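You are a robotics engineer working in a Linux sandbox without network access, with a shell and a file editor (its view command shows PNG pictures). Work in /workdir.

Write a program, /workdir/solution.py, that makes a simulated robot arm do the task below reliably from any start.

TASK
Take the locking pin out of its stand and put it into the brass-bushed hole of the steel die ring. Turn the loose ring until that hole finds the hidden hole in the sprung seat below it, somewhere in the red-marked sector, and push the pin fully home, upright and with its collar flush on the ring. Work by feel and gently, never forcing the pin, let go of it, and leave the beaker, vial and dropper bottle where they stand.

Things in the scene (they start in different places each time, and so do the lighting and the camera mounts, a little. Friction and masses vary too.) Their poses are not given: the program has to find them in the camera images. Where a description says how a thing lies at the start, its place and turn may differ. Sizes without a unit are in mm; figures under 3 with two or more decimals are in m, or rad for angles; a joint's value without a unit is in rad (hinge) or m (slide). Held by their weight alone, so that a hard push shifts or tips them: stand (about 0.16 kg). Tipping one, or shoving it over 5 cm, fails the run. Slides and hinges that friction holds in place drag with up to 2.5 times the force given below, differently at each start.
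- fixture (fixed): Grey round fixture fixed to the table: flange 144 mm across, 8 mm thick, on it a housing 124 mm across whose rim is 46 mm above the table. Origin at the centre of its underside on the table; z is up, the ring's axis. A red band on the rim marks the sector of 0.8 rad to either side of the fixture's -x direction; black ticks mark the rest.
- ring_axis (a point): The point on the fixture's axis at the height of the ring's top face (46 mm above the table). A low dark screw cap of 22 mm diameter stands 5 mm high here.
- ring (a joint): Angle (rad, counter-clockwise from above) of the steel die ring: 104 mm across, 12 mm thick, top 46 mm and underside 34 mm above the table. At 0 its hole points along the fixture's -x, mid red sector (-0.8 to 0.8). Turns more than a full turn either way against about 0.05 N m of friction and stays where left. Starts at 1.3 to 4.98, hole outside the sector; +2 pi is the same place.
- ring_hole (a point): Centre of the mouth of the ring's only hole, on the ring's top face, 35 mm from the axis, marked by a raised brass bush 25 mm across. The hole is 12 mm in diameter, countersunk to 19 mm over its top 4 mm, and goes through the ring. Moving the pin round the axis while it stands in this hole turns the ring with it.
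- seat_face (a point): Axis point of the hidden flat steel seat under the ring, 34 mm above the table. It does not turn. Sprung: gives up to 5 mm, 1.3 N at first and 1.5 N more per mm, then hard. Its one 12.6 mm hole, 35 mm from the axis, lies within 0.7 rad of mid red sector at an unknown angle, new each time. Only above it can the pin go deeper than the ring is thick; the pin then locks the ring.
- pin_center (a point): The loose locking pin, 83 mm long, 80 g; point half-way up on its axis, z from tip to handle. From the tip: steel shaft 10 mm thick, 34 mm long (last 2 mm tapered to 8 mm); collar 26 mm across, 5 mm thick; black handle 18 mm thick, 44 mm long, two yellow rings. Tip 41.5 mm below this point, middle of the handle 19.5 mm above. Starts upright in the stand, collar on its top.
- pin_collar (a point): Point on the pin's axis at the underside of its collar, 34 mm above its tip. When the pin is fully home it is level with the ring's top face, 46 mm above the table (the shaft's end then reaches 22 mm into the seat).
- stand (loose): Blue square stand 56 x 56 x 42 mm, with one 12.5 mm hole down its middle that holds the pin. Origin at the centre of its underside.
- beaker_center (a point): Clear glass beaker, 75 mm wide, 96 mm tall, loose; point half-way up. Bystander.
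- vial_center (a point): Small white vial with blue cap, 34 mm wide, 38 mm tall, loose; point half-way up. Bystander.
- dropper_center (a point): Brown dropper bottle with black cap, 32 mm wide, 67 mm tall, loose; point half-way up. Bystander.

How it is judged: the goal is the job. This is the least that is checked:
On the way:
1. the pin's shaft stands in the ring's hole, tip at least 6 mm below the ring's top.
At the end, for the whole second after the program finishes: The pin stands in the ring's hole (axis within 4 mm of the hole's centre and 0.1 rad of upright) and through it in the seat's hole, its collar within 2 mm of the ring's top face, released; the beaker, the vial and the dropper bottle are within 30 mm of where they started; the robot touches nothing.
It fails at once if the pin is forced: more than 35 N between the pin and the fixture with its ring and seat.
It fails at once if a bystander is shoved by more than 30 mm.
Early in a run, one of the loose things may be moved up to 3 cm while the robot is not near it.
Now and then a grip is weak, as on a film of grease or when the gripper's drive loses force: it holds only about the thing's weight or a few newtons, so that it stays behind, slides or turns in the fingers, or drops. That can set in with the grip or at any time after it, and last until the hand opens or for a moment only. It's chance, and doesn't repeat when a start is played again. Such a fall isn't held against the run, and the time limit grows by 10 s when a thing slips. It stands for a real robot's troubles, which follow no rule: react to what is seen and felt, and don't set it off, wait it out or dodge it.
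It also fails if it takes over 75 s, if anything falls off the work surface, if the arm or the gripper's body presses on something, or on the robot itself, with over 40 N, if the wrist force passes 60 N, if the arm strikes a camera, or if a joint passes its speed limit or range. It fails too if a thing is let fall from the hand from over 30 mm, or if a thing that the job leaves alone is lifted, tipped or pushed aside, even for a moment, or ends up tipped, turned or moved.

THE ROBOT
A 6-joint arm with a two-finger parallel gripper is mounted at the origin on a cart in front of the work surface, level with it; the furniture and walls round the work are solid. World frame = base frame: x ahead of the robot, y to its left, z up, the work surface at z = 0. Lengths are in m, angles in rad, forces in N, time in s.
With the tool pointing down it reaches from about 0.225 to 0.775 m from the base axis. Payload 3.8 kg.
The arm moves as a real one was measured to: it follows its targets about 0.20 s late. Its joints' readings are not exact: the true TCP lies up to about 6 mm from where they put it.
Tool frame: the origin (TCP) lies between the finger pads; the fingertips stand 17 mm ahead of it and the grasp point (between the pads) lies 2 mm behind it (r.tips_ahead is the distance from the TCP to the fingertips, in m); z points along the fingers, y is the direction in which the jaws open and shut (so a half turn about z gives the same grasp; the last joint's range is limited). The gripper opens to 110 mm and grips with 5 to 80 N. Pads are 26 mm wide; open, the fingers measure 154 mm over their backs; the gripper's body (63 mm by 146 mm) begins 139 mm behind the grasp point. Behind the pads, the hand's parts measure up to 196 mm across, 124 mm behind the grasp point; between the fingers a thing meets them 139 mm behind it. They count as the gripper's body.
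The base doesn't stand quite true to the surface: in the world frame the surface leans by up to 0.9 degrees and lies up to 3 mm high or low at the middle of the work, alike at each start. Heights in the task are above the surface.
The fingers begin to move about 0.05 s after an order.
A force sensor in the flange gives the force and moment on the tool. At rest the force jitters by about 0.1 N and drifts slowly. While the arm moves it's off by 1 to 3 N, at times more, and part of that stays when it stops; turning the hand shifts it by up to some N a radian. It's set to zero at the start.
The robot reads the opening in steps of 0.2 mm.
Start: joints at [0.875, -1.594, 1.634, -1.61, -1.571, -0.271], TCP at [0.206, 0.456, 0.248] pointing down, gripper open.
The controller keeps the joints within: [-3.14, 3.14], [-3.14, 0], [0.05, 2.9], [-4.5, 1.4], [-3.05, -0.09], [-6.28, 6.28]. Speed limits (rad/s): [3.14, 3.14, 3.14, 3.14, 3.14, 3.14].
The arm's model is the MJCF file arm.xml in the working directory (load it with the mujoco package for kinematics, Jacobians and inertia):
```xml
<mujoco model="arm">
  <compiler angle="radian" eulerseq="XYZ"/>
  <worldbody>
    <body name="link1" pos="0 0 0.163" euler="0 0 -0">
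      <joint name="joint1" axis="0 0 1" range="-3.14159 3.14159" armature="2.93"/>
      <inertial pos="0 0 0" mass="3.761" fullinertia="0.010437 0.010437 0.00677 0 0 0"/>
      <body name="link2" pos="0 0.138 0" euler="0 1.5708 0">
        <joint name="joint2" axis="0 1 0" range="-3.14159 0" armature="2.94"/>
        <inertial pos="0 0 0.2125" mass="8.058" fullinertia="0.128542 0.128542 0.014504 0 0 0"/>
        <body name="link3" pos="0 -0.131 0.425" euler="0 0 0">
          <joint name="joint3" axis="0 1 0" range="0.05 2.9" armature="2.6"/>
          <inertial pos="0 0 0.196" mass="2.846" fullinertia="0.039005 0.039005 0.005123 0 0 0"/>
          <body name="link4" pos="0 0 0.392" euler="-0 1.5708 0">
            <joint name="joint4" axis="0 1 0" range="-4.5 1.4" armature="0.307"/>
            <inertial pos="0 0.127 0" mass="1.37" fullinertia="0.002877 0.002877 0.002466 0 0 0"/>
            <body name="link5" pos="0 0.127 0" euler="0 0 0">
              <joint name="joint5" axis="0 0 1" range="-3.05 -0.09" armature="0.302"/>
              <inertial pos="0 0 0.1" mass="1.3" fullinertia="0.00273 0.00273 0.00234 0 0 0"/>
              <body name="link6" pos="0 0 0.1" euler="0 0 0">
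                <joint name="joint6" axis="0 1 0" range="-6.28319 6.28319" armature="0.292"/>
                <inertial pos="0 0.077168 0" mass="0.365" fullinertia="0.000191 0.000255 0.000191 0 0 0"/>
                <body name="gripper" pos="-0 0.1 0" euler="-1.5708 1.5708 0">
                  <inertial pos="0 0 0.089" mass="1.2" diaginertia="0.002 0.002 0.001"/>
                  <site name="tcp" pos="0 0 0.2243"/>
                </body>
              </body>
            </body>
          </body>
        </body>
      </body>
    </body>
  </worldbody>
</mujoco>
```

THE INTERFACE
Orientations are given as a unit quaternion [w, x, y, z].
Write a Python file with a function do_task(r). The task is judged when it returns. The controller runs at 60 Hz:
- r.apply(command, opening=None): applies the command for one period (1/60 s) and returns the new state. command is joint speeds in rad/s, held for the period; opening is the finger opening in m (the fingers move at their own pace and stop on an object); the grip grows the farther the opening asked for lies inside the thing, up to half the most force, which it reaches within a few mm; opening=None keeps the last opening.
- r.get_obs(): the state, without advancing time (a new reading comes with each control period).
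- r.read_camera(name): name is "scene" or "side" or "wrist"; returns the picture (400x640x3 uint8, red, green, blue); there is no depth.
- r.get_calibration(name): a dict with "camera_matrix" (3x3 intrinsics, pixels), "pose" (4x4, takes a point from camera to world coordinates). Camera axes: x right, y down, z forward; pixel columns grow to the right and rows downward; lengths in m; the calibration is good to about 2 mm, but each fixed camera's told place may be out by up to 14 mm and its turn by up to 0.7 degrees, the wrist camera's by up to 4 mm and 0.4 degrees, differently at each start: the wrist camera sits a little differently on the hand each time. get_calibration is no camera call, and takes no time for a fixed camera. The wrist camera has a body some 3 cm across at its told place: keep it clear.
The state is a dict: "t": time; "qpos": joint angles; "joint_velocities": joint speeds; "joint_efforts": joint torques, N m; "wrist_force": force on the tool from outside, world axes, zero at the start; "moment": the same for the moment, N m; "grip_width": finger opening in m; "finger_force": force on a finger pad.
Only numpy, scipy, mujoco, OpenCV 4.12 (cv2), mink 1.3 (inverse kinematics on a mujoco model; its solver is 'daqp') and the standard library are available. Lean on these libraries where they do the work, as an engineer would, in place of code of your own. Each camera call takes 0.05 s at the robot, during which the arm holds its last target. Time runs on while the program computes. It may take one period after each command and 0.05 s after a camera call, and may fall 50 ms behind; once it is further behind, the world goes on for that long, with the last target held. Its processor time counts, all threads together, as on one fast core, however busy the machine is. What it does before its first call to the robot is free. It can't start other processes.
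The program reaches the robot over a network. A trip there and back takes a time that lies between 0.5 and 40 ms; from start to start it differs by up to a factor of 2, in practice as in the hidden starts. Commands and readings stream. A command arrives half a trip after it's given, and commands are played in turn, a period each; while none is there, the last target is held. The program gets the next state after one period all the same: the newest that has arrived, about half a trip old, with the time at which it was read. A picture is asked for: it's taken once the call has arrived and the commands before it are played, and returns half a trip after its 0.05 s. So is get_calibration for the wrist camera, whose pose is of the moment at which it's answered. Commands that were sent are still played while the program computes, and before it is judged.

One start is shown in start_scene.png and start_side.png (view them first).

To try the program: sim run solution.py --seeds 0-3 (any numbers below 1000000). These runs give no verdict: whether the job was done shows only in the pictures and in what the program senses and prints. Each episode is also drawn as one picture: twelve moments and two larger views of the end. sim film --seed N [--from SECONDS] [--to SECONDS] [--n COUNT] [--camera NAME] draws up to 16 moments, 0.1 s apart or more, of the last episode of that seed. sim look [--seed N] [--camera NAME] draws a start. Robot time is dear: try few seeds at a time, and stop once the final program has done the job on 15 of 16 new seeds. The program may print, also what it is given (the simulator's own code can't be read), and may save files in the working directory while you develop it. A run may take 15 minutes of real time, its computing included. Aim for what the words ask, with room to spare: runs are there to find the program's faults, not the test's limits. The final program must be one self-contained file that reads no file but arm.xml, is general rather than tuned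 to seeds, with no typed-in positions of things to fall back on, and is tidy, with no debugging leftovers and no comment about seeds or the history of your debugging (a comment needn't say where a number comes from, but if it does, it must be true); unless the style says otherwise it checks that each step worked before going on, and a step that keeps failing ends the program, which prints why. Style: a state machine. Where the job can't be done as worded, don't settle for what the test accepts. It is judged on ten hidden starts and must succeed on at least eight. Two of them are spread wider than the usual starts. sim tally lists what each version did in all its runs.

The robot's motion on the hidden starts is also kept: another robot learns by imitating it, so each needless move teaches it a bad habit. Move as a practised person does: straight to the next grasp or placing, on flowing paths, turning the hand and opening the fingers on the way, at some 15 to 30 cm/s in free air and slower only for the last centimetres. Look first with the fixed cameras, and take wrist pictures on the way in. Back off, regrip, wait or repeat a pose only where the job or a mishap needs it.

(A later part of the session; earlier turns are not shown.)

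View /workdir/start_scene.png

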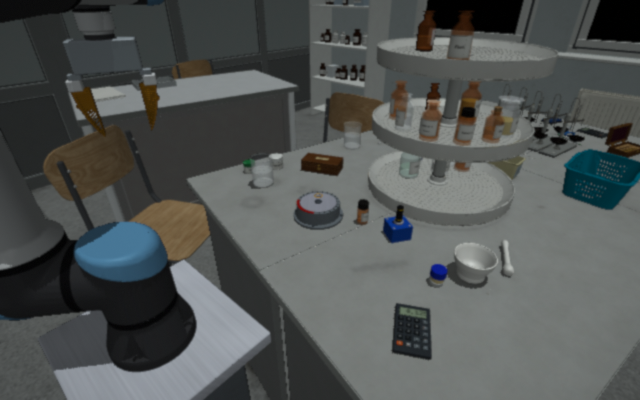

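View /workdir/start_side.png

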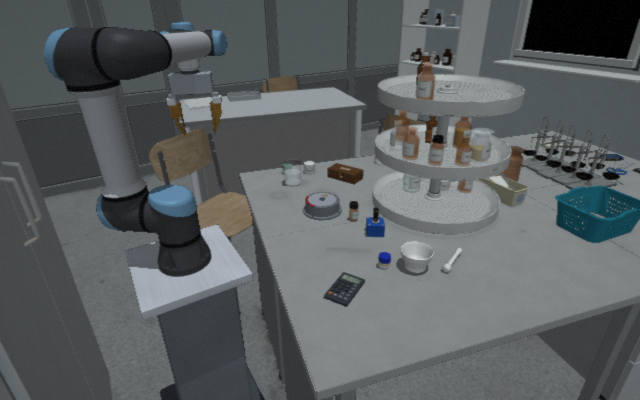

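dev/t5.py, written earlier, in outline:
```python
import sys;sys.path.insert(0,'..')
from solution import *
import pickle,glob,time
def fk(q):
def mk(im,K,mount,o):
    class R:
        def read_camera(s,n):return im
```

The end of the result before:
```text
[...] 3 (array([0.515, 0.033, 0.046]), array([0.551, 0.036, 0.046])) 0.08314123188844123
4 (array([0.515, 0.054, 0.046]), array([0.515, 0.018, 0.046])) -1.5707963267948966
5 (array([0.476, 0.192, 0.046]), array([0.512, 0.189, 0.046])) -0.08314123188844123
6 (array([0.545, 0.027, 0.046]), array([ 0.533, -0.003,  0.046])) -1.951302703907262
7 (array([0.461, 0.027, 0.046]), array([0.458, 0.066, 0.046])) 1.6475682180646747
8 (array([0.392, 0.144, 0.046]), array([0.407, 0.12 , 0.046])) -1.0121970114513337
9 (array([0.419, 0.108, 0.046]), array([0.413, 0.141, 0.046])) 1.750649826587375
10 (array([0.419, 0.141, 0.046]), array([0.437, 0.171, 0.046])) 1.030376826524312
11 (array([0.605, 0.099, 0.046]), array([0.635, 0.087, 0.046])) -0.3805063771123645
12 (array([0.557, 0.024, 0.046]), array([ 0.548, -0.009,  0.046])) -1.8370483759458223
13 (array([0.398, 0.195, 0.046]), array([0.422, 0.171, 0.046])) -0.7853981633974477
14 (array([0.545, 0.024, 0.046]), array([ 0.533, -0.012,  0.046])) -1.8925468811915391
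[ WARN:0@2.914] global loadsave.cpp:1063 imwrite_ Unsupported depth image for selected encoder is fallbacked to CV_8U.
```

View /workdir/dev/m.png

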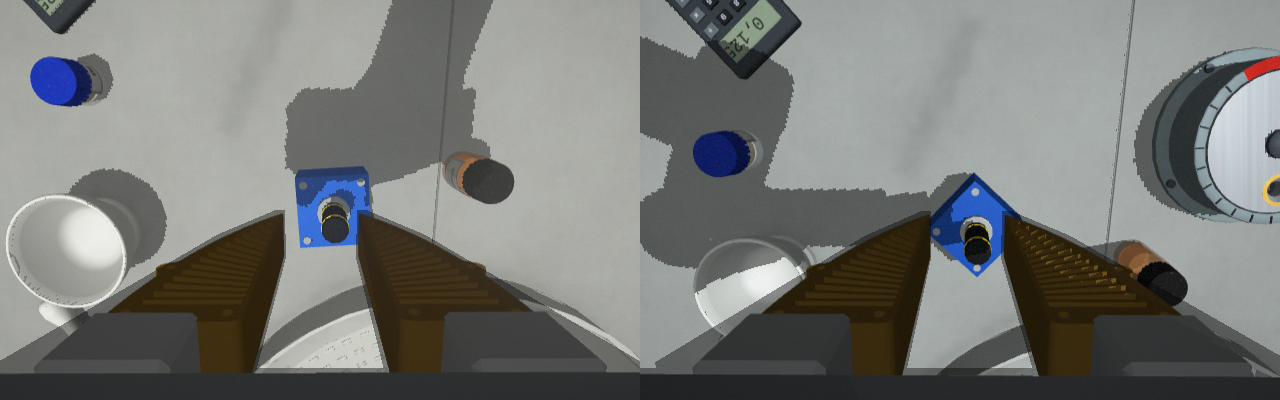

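```bash
cd /workdir; cat solution.py dev/rec.py > dev/run.py; sim run dev/run.py --seeds 1-3
```

```text
seed 1: ran (19.57 s)
  peaks (forces smoothed over 0.04 s; joint_speed as a share of its limit): {'wrist_N': 11.33, 'joint_speed': 0.44}
  printed:
      0.0 s  survey
    [0.404 0.147 0.046] [0.44  0.135 0.046] [ 0.564 -0.184  0.021] mount [-0.0025 -0.0035  0.0033]
      0.1 s  reach
    [ 0.5683 -0.1744 -0.008 ] [ 0.5687 -0.1745 -0.    ]
    [ 0.569  -0.1754 -0.    ]
      4.6 s  grasp
    [-0.0001 -0.      0.0643] 0.01488
      5.0 s  carry
    [0.3954 0.1482 0.0427] [0.4293 0.1402 0.0427] -2.679080401811296
    [0.3958 0.1487 0.0423] [0.4299 0.1406 0.0423] -2.679080401811296
      7.3 s  insert
    contact 0.014457297871289028 [-0.6157 -0.1602  3.2171]
    pressed 0.015464704412830384 [-0.6412 -0.2348  5.1617]
     10.3 s  search
    found -0.1915832765017335 [ 0.5486 -1.8652  0.4667] 1.941023408866046 0.015444679383464409
     15.3 s  push_home
    home 0.03408927475638477 [-1.0149 -1.3347  6.9666]
     17.2 s  release
    dev/logs/20828659.pkl
seed 2: ran (20.29 s, 0.05 s of it while the program computed)
  peaks (forces smoothed over 0.04 s; joint_speed as a share of its limit): {'wrist_N': 10.88, 'joint_speed': 0.45}
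  printed:
      0.0 s  survey
    [0.515 0.033 0.046] [0.551 0.036 0.046] [ 0.528 -0.2    0.021] mount [-0.0033 -0.0002  0.0019]
      0.1 s  reach
    [ 0.5452 -0.1985 -0.0101] [ 0.5452 -0.1986 -0.0021]
    [ 0.5444 -0.198  -0.0021]
      4.7 s  grasp
    [-0.0001 -0.      0.0643] 0.01512
      5.0 s  carry
    [0.5212 0.0312 0.0412] [0.556  0.0297 0.0412] 2.7314402793711254
    [0.5216 0.032  0.0398] [0.5562 0.0307 0.0398] 2.7401669256310974
      6.8 s  insert
    contact 0.015771147449414796 [ 0.1078 -0.8454  3.3205]
    pressed 0.016683306512690774 [-0.7717 -0.5108  4.2606]
     10.0 s  search
    found 0.3797721450976868 [-0.169   2.122   1.2034] 2.0979504560914286 0.017004703731785004
     15.8 s  push_home
    home 0.03564569789330359 [-1.9642  1.6999  6.0623]
     17.9 s  release
    dev/logs/20841824.pkl
seed 3: ran (18.12 s, 0.05 s of it while the program computed)
  peaks (forces smoothed over 0.04 s; joint_speed as a share of its limit): {'wrist_N': 10.28, 'joint_speed': 0.53}
  printed:
      0.0 s  survey
    [0.524 0.09  0.046] [0.53  0.057 0.046] [ 0.372 -0.196  0.021] mount [-0.0009 -0.0008  0.0039]
      0.1 s  reach
    [ 0.3765 -0.19   -0.0057] [ 0.3769 -0.1902  0.0023]
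    [ 0.3769 -0.1912  0.0023]
      4.4 s  grasp
    [-0.0001 -0.      0.0643] 0.01488
      4.8 s  carry
    [0.5293 0.0977 0.0376] [0.5356 0.0632 0.0376] -3.0543261909900767
    [0.5295 0.0966 0.0399] [0.5356 0.0623 0.0399] -3.061121165995708
      6.9 s  insert
    contact 0.0126013402643909 [-0.3089 -0.0559  3.2013]
    pressed 0.013608781742069767 [-0.9243  0.1043  4.7054]
      9.8 s  search
    found -0.13414742583180445 [ 0.1421 -0.9284  1.1721] 0.9303508930557755 0.013961958084532197
     14.1 s  push_home
    home 0.0326583774089325 [-1.0374 -1.2488  6.8019]
     15.7 s  release
    dev/logs/20826106.pkl
seed 1 drawn, picture: /workdir/pics/film_6_1.png
seed 2 drawn, picture: /workdir/pics/film_6_2.png
seed 3 drawn, picture: /workdir/pics/film_6_3.png
3 run
```

```bash
cd /workdir/dev; python -c "import matplotlib" ; cat > pl.py <<'E'
from t5 import *
def plot(f,t0=4,t1=99):
    D=pickle.load(open(f,'rb'));L=D['log'];t=np.array([l[0]['t'] for l in L]);t1=min(t1,t[-1])
    F=np.array([l[0]['wrist_force'] for l in L]);M=np.array([l[0]['moment'] for l in L]);P=np.array([fk(l[0]['qpos'])[:3,3] for l in L]);C=np.array([l[1] for l in L])
    F=F-F[np.searchsorted(t,4.5)];M=M-M[np.searchsorted(t,4.5)]
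    W=1800;rows=[]
    for ys,lo,hi,st in((F.T,-8,14,2),([P[:,2]*1e3,C[:,2]*1e3,[l[0]['finger_force'] for l in L],[l[0]['grip_width']*1e3 for l in L]],0,130,10)):
        im=np.full((300,W,3),255,'u1');X=lambda t:(t-t0)/(t1-t0)*W;Y=lambda y:(hi-np.asarray(y))/(hi-lo)*300
        for s in range(int(t0),int(t1)+1):cv2.line(im,(int(X(s)),0),(int(X(s)),300),(220,)*3);cv2.putText(im,str(s),(int(X(s)),295),0,.4,(0,0,0))
        for y in np.arange(lo,hi,st):cv2.line(im,(0,int(Y(y))),(W,int(Y(y))),(220,)*3);cv2.putText(im,str(y),(0,int(Y(y))),0,.4,(0,0,0))
        for y,c in zip(ys,[(0,0,255),(0,160,0),(255,0,0),(0,0,0)]):cv2.polylines(im,[np.c_[X(t),Y(y)].astype('i4')],0,c,1,cv2.LINE_AA)
        rows.append(im)
    return np.vstack(rows)
if __name__=='__main__':
    cv2.imwrite('m.png',np.vstack([plot('logs/%s.pkl'%a.split(':')[0],*map(float,a.split(':')[1:])) for a in sys.argv[1:]]))
    rows=[]
    for a in sys.argv[1:]:
        D=pickle.load(open('logs/%s.pkl'%a.split(':')[0],'rb'));ims=[cv2.resize(p[1][130:290,245:405,::-1],None,fx=2.4,fy=2.4,interpolation=cv2.INTER_CUBIC) for p in D['pics'] if p[0]=='wrist'][2:]
        ims+=[0*ims[0]]*(-len(ims)%5);rows+=[np.hstack(ims[i:i+5]) for i in range(0,len(ims),5)]
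    cv2.imwrite('m2.png',np.vstack(rows))
E
python pl.py 20828659 20841824 20826106
```

View /workdir/dev/m.png

View /workdir/dev/m2.png

View /workdir/pics/film_6_2.png

```text
Traceback (most recent call last):
  File "<string>", line 1, in <module>
    import matplotlib
ModuleNotFoundError: No module named 'matplotlib'
```

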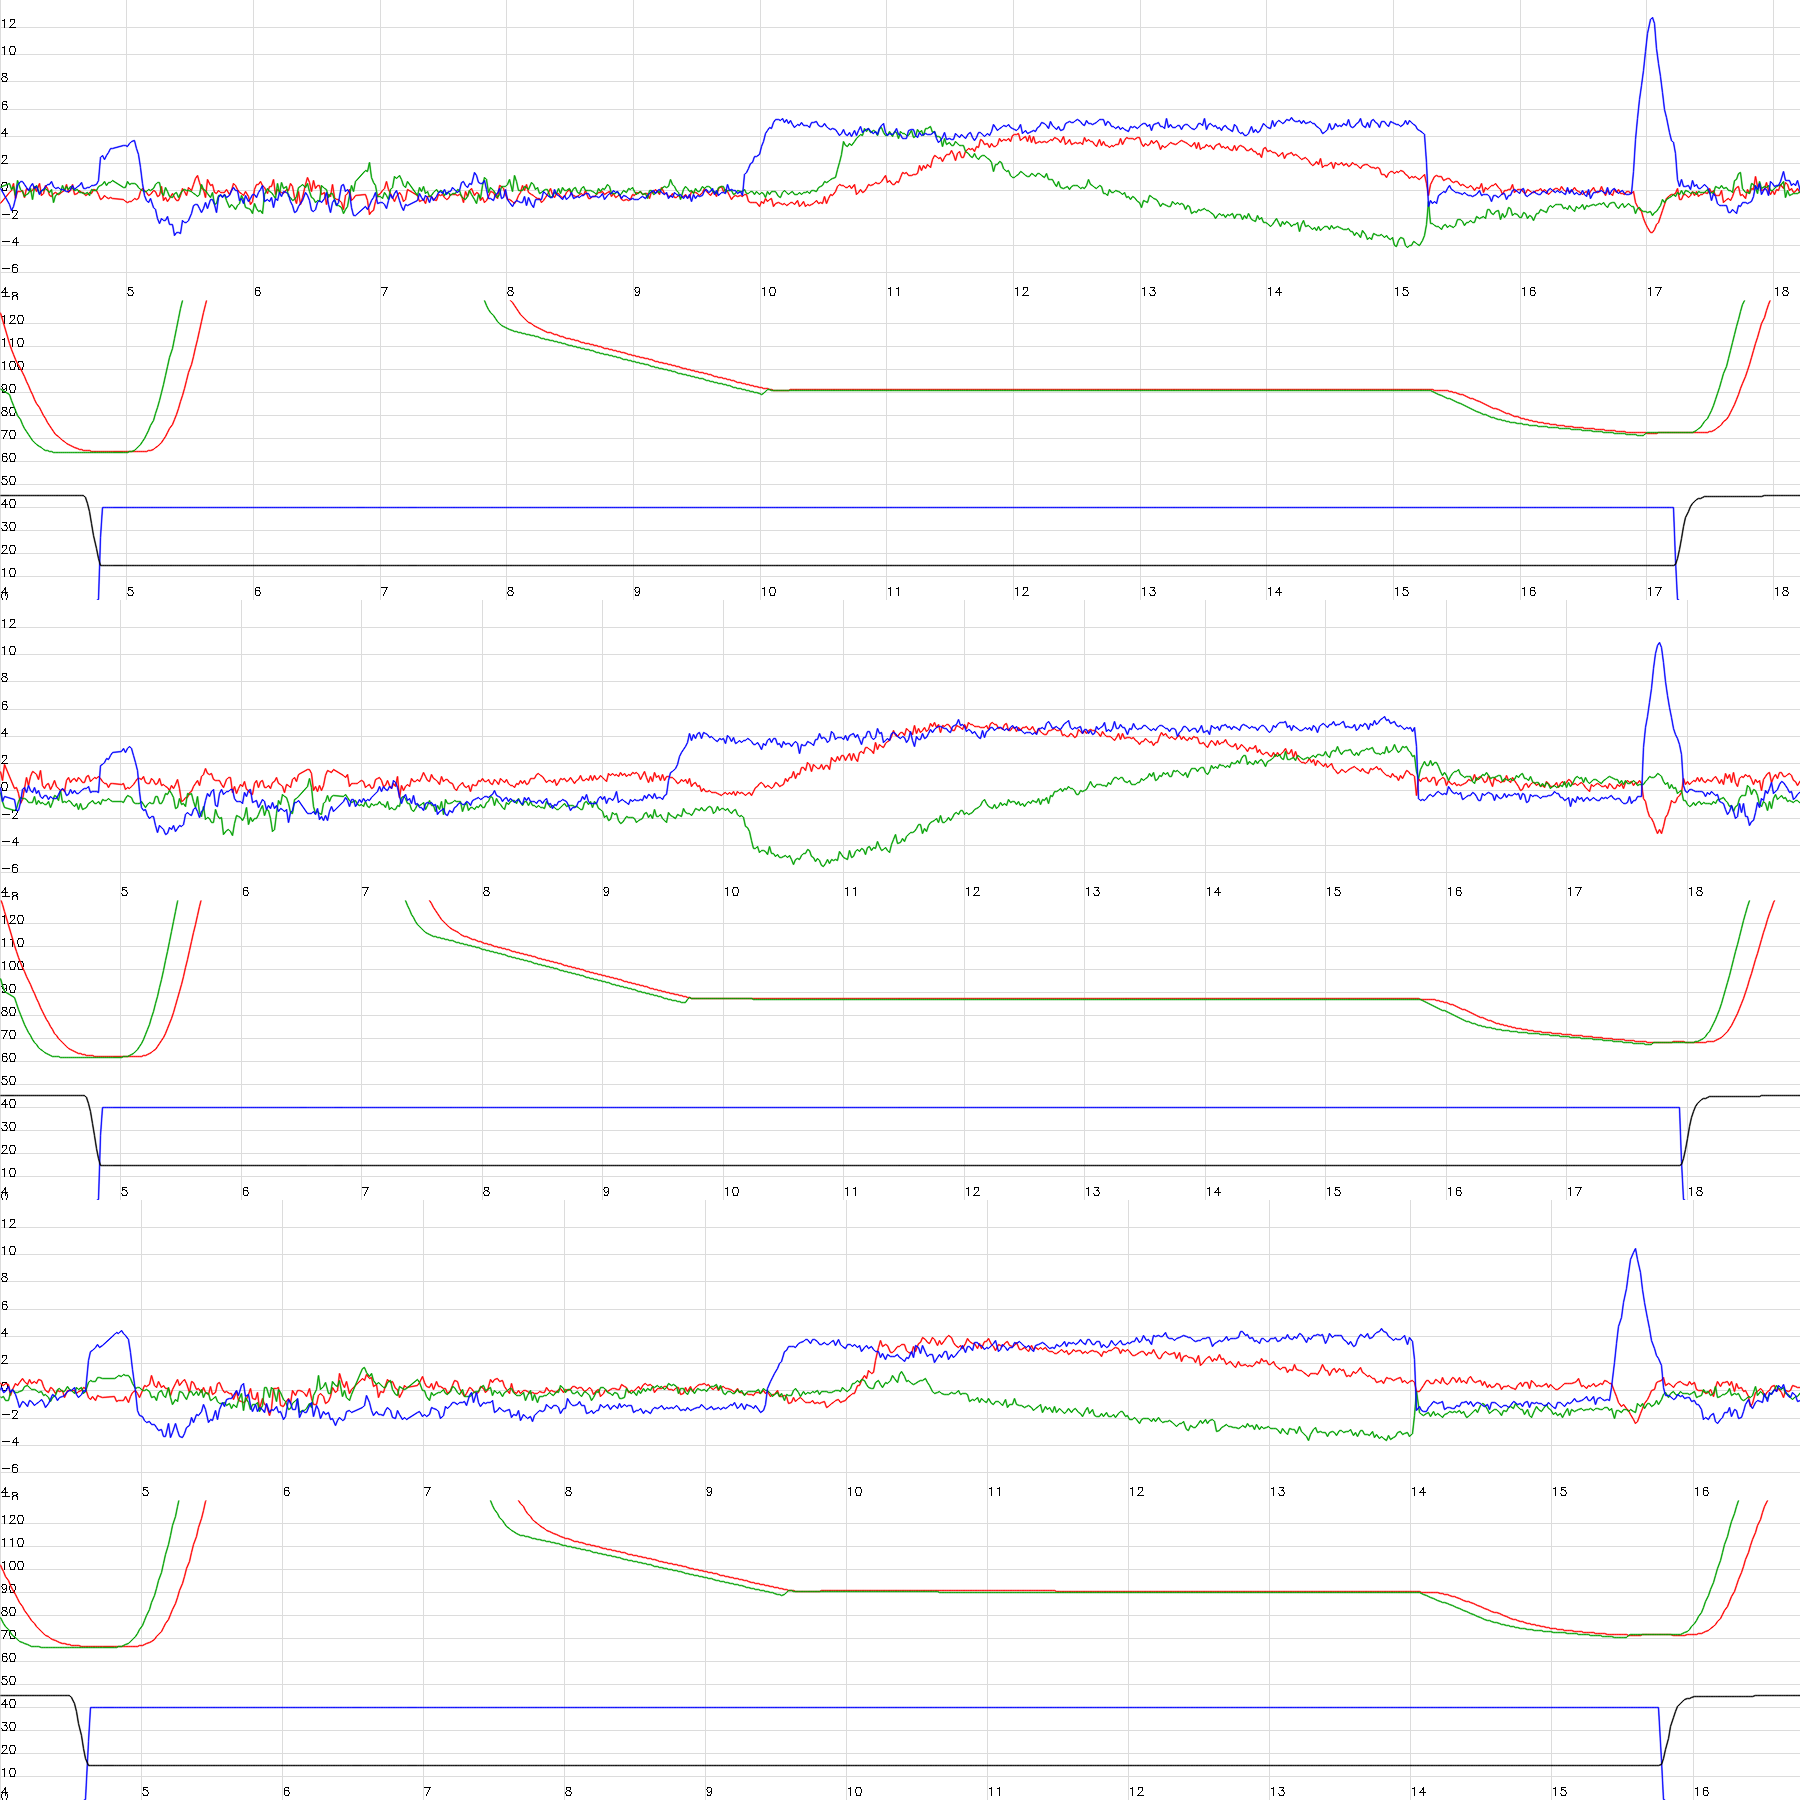

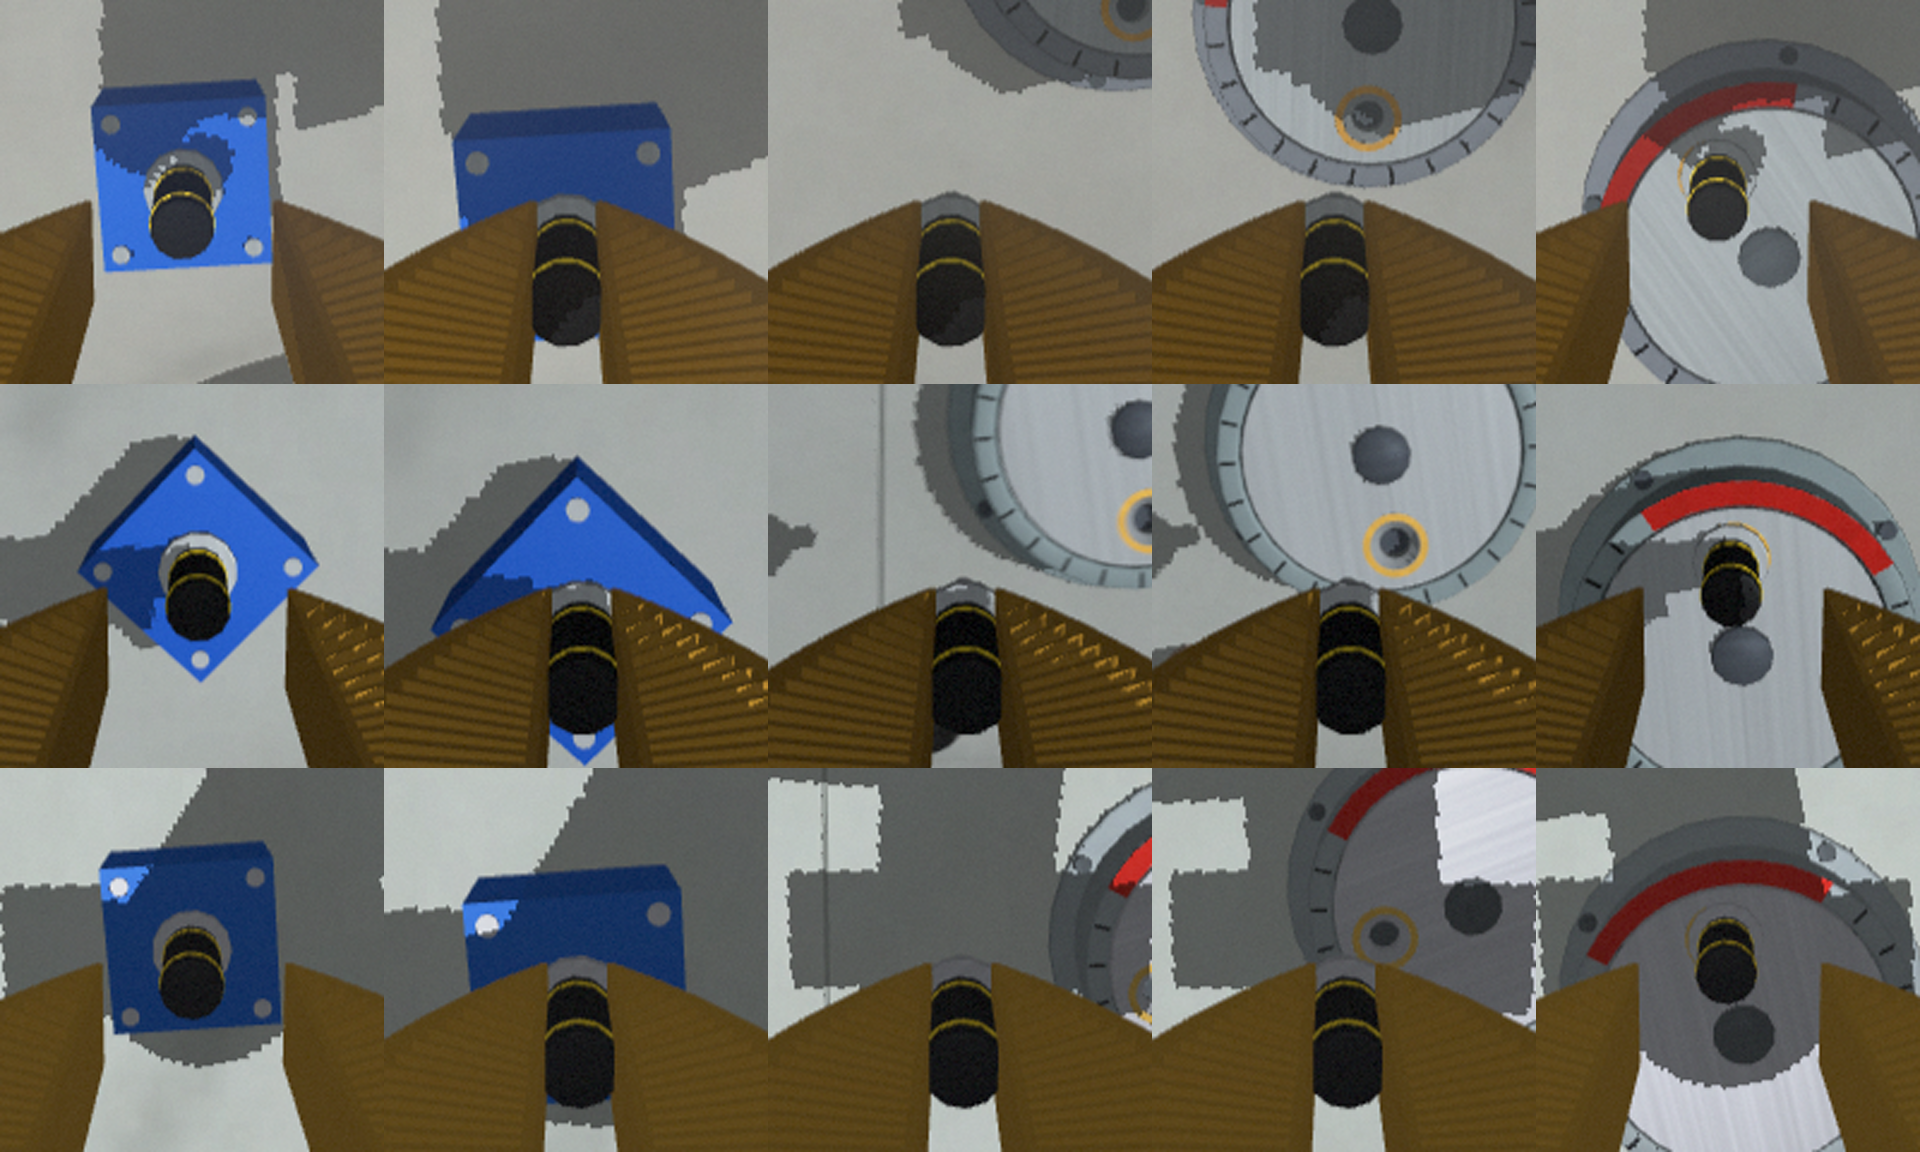

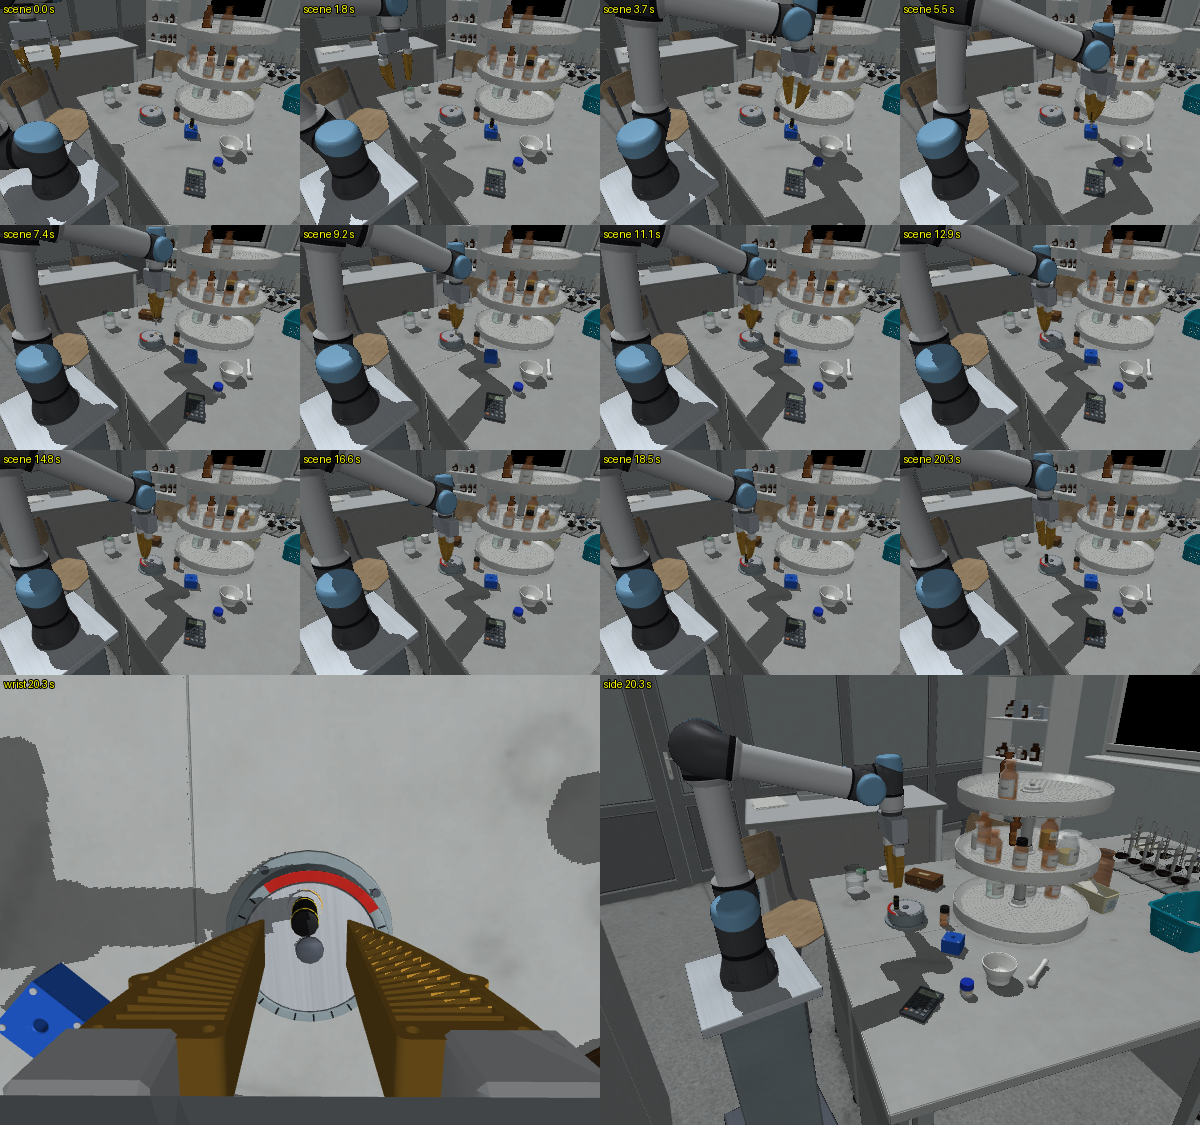

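```bash
cd /workdir; cat > dev/exp1.py <<'E'

def _carry(self):
    arm=self.arm
    for o in (.016,.017,.0175,.0178,.018,.0183):
        arm.opening=o;self.pause(.2);print(o,arm.width,arm.obs['finger_force'])
    arm.opening=SHUT;self.pause(.2)
    start = arm.position[2]
    arm.shift((TRAVEL_HEIGHT - start) * UP, 0.9)
    self.move_until(lambda: arm.target[2] > start + .05)
    arm.head_for(flat(self.tcp_for(self.hole)) + TRAVEL_HEIGHT * UP)
    self.pause(.75);arm.opening=.03;self.pause(.2);arm.strokes=[];arm.opening=.11
    print(arm.position)
    self.pause(.5);arm.wrist_view();arm.shift(.06*UP);self.pause(.8);arm.wrist_view();self.pause(.6);arm.wrist_view();arm.fixed_view('scene')
Job.carry=_carry
E
cat solution.py dev/exp1.py dev/rec.py > dev/run.py; sim run dev/run.py --seeds 4-6
```

```text
seed 4: ran (10.96 s, 0.05 s of it while the program computed)
  peaks (forces smoothed over 0.04 s; joint_speed as a share of its limit): {'wrist_N': 3.18, 'joint_speed': 0.47}
  printed:
      0.0 s  survey
    [0.482 0.189 0.046] [0.518 0.186 0.046] [ 0.524 -0.124  0.021] mount [ 0.0001 -0.001  -0.    ]
      0.1 s  reach
    [ 0.5348 -0.1232 -0.008 ] [ 0.5352 -0.1233  0.    ]
    [ 0.5349 -0.1231  0.    ]
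      4.4 s  grasp
    [-0.0001 -0.      0.0643] 0.01488
      4.7 s  _carry
    0.016 0.01608 7.622886831599942
    0.017 0.01704 2.5880186987375
    0.0175 0.01752 0.8455780856274941
    0.0178 0.01776 0.2765472828059501
    0.018 0.018000000000000002 0.11075662008352083
    0.0183 0.01824 0.022420713385713498
    [ 0.5295 -0.0088  0.1799]
    dev/logs/21146646.pkl
seed 5: ran (11.48 s)
  peaks (forces smoothed over 0.04 s; joint_speed as a share of its limit): {'wrist_N': 3.45, 'joint_speed': 0.47}
  printed:
      0.0 s  survey
    [0.602 0.075 0.046] [0.593 0.042 0.046] [ 0.452 -0.316  0.021] mount [0.002  0.0004 0.0008]
      0.1 s  reach
    [ 0.455  -0.313  -0.0089] [ 0.4553 -0.3135 -0.0009]
    [ 0.455  -0.3132 -0.0009]
      4.9 s  grasp
    [-0.0001 -0.      0.0642] 0.01488
      5.2 s  _carry
    0.016 0.01608 7.878644651574918
    0.017 0.01704 2.8045051023673295
    0.0175 0.01752 1.0427437625730818
    0.0178 0.01776 0.431775657543767
    0.018 0.018000000000000002 0.20833612486967468
    0.0183 0.01824 0.07421926442646054
    [ 0.4972 -0.2069  0.1799]
    dev/logs/21149296.pkl
seed 6: ran (11.23 s, 0.07 s of it while the program computed)
  peaks (forces smoothed over 0.04 s; joint_speed as a share of its limit): {'wrist_N': 3.68, 'joint_speed': 0.48}
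  printed:
      0.0 s  survey
    [0.512 0.084 0.046] [0.509 0.12  0.046] [ 0.456 -0.228  0.021] mount [-0.0013  0.0001  0.0052]
      0.1 s  reach
    [ 0.4474 -0.2294 -0.0075] [ 0.4477 -0.2296  0.0005]
    [ 0.4481 -0.2305  0.0005]
      4.7 s  grasp
    [-0.0001 -0.      0.0642] 0.01512
      5.0 s  _carry
    0.016 0.01608 7.508940082652629
    0.017 0.01704 2.921343081428631
    0.0175 0.01752 1.0924010719918442
    0.0178 0.01776 0.34487313327417723
    0.018 0.018000000000000002 0.12406700110659585
    0.0183 0.01824 0.019314792093609867
    [ 0.4686 -0.1179  0.1799]
    dev/logs/21147894.pkl
seed 4 drawn, picture: /workdir/pics/film_9_4.png
seed 5 drawn, picture: /workdir/pics/film_9_5.png
seed 6 drawn, picture: /workdir/pics/film_9_6.png
3 run
```

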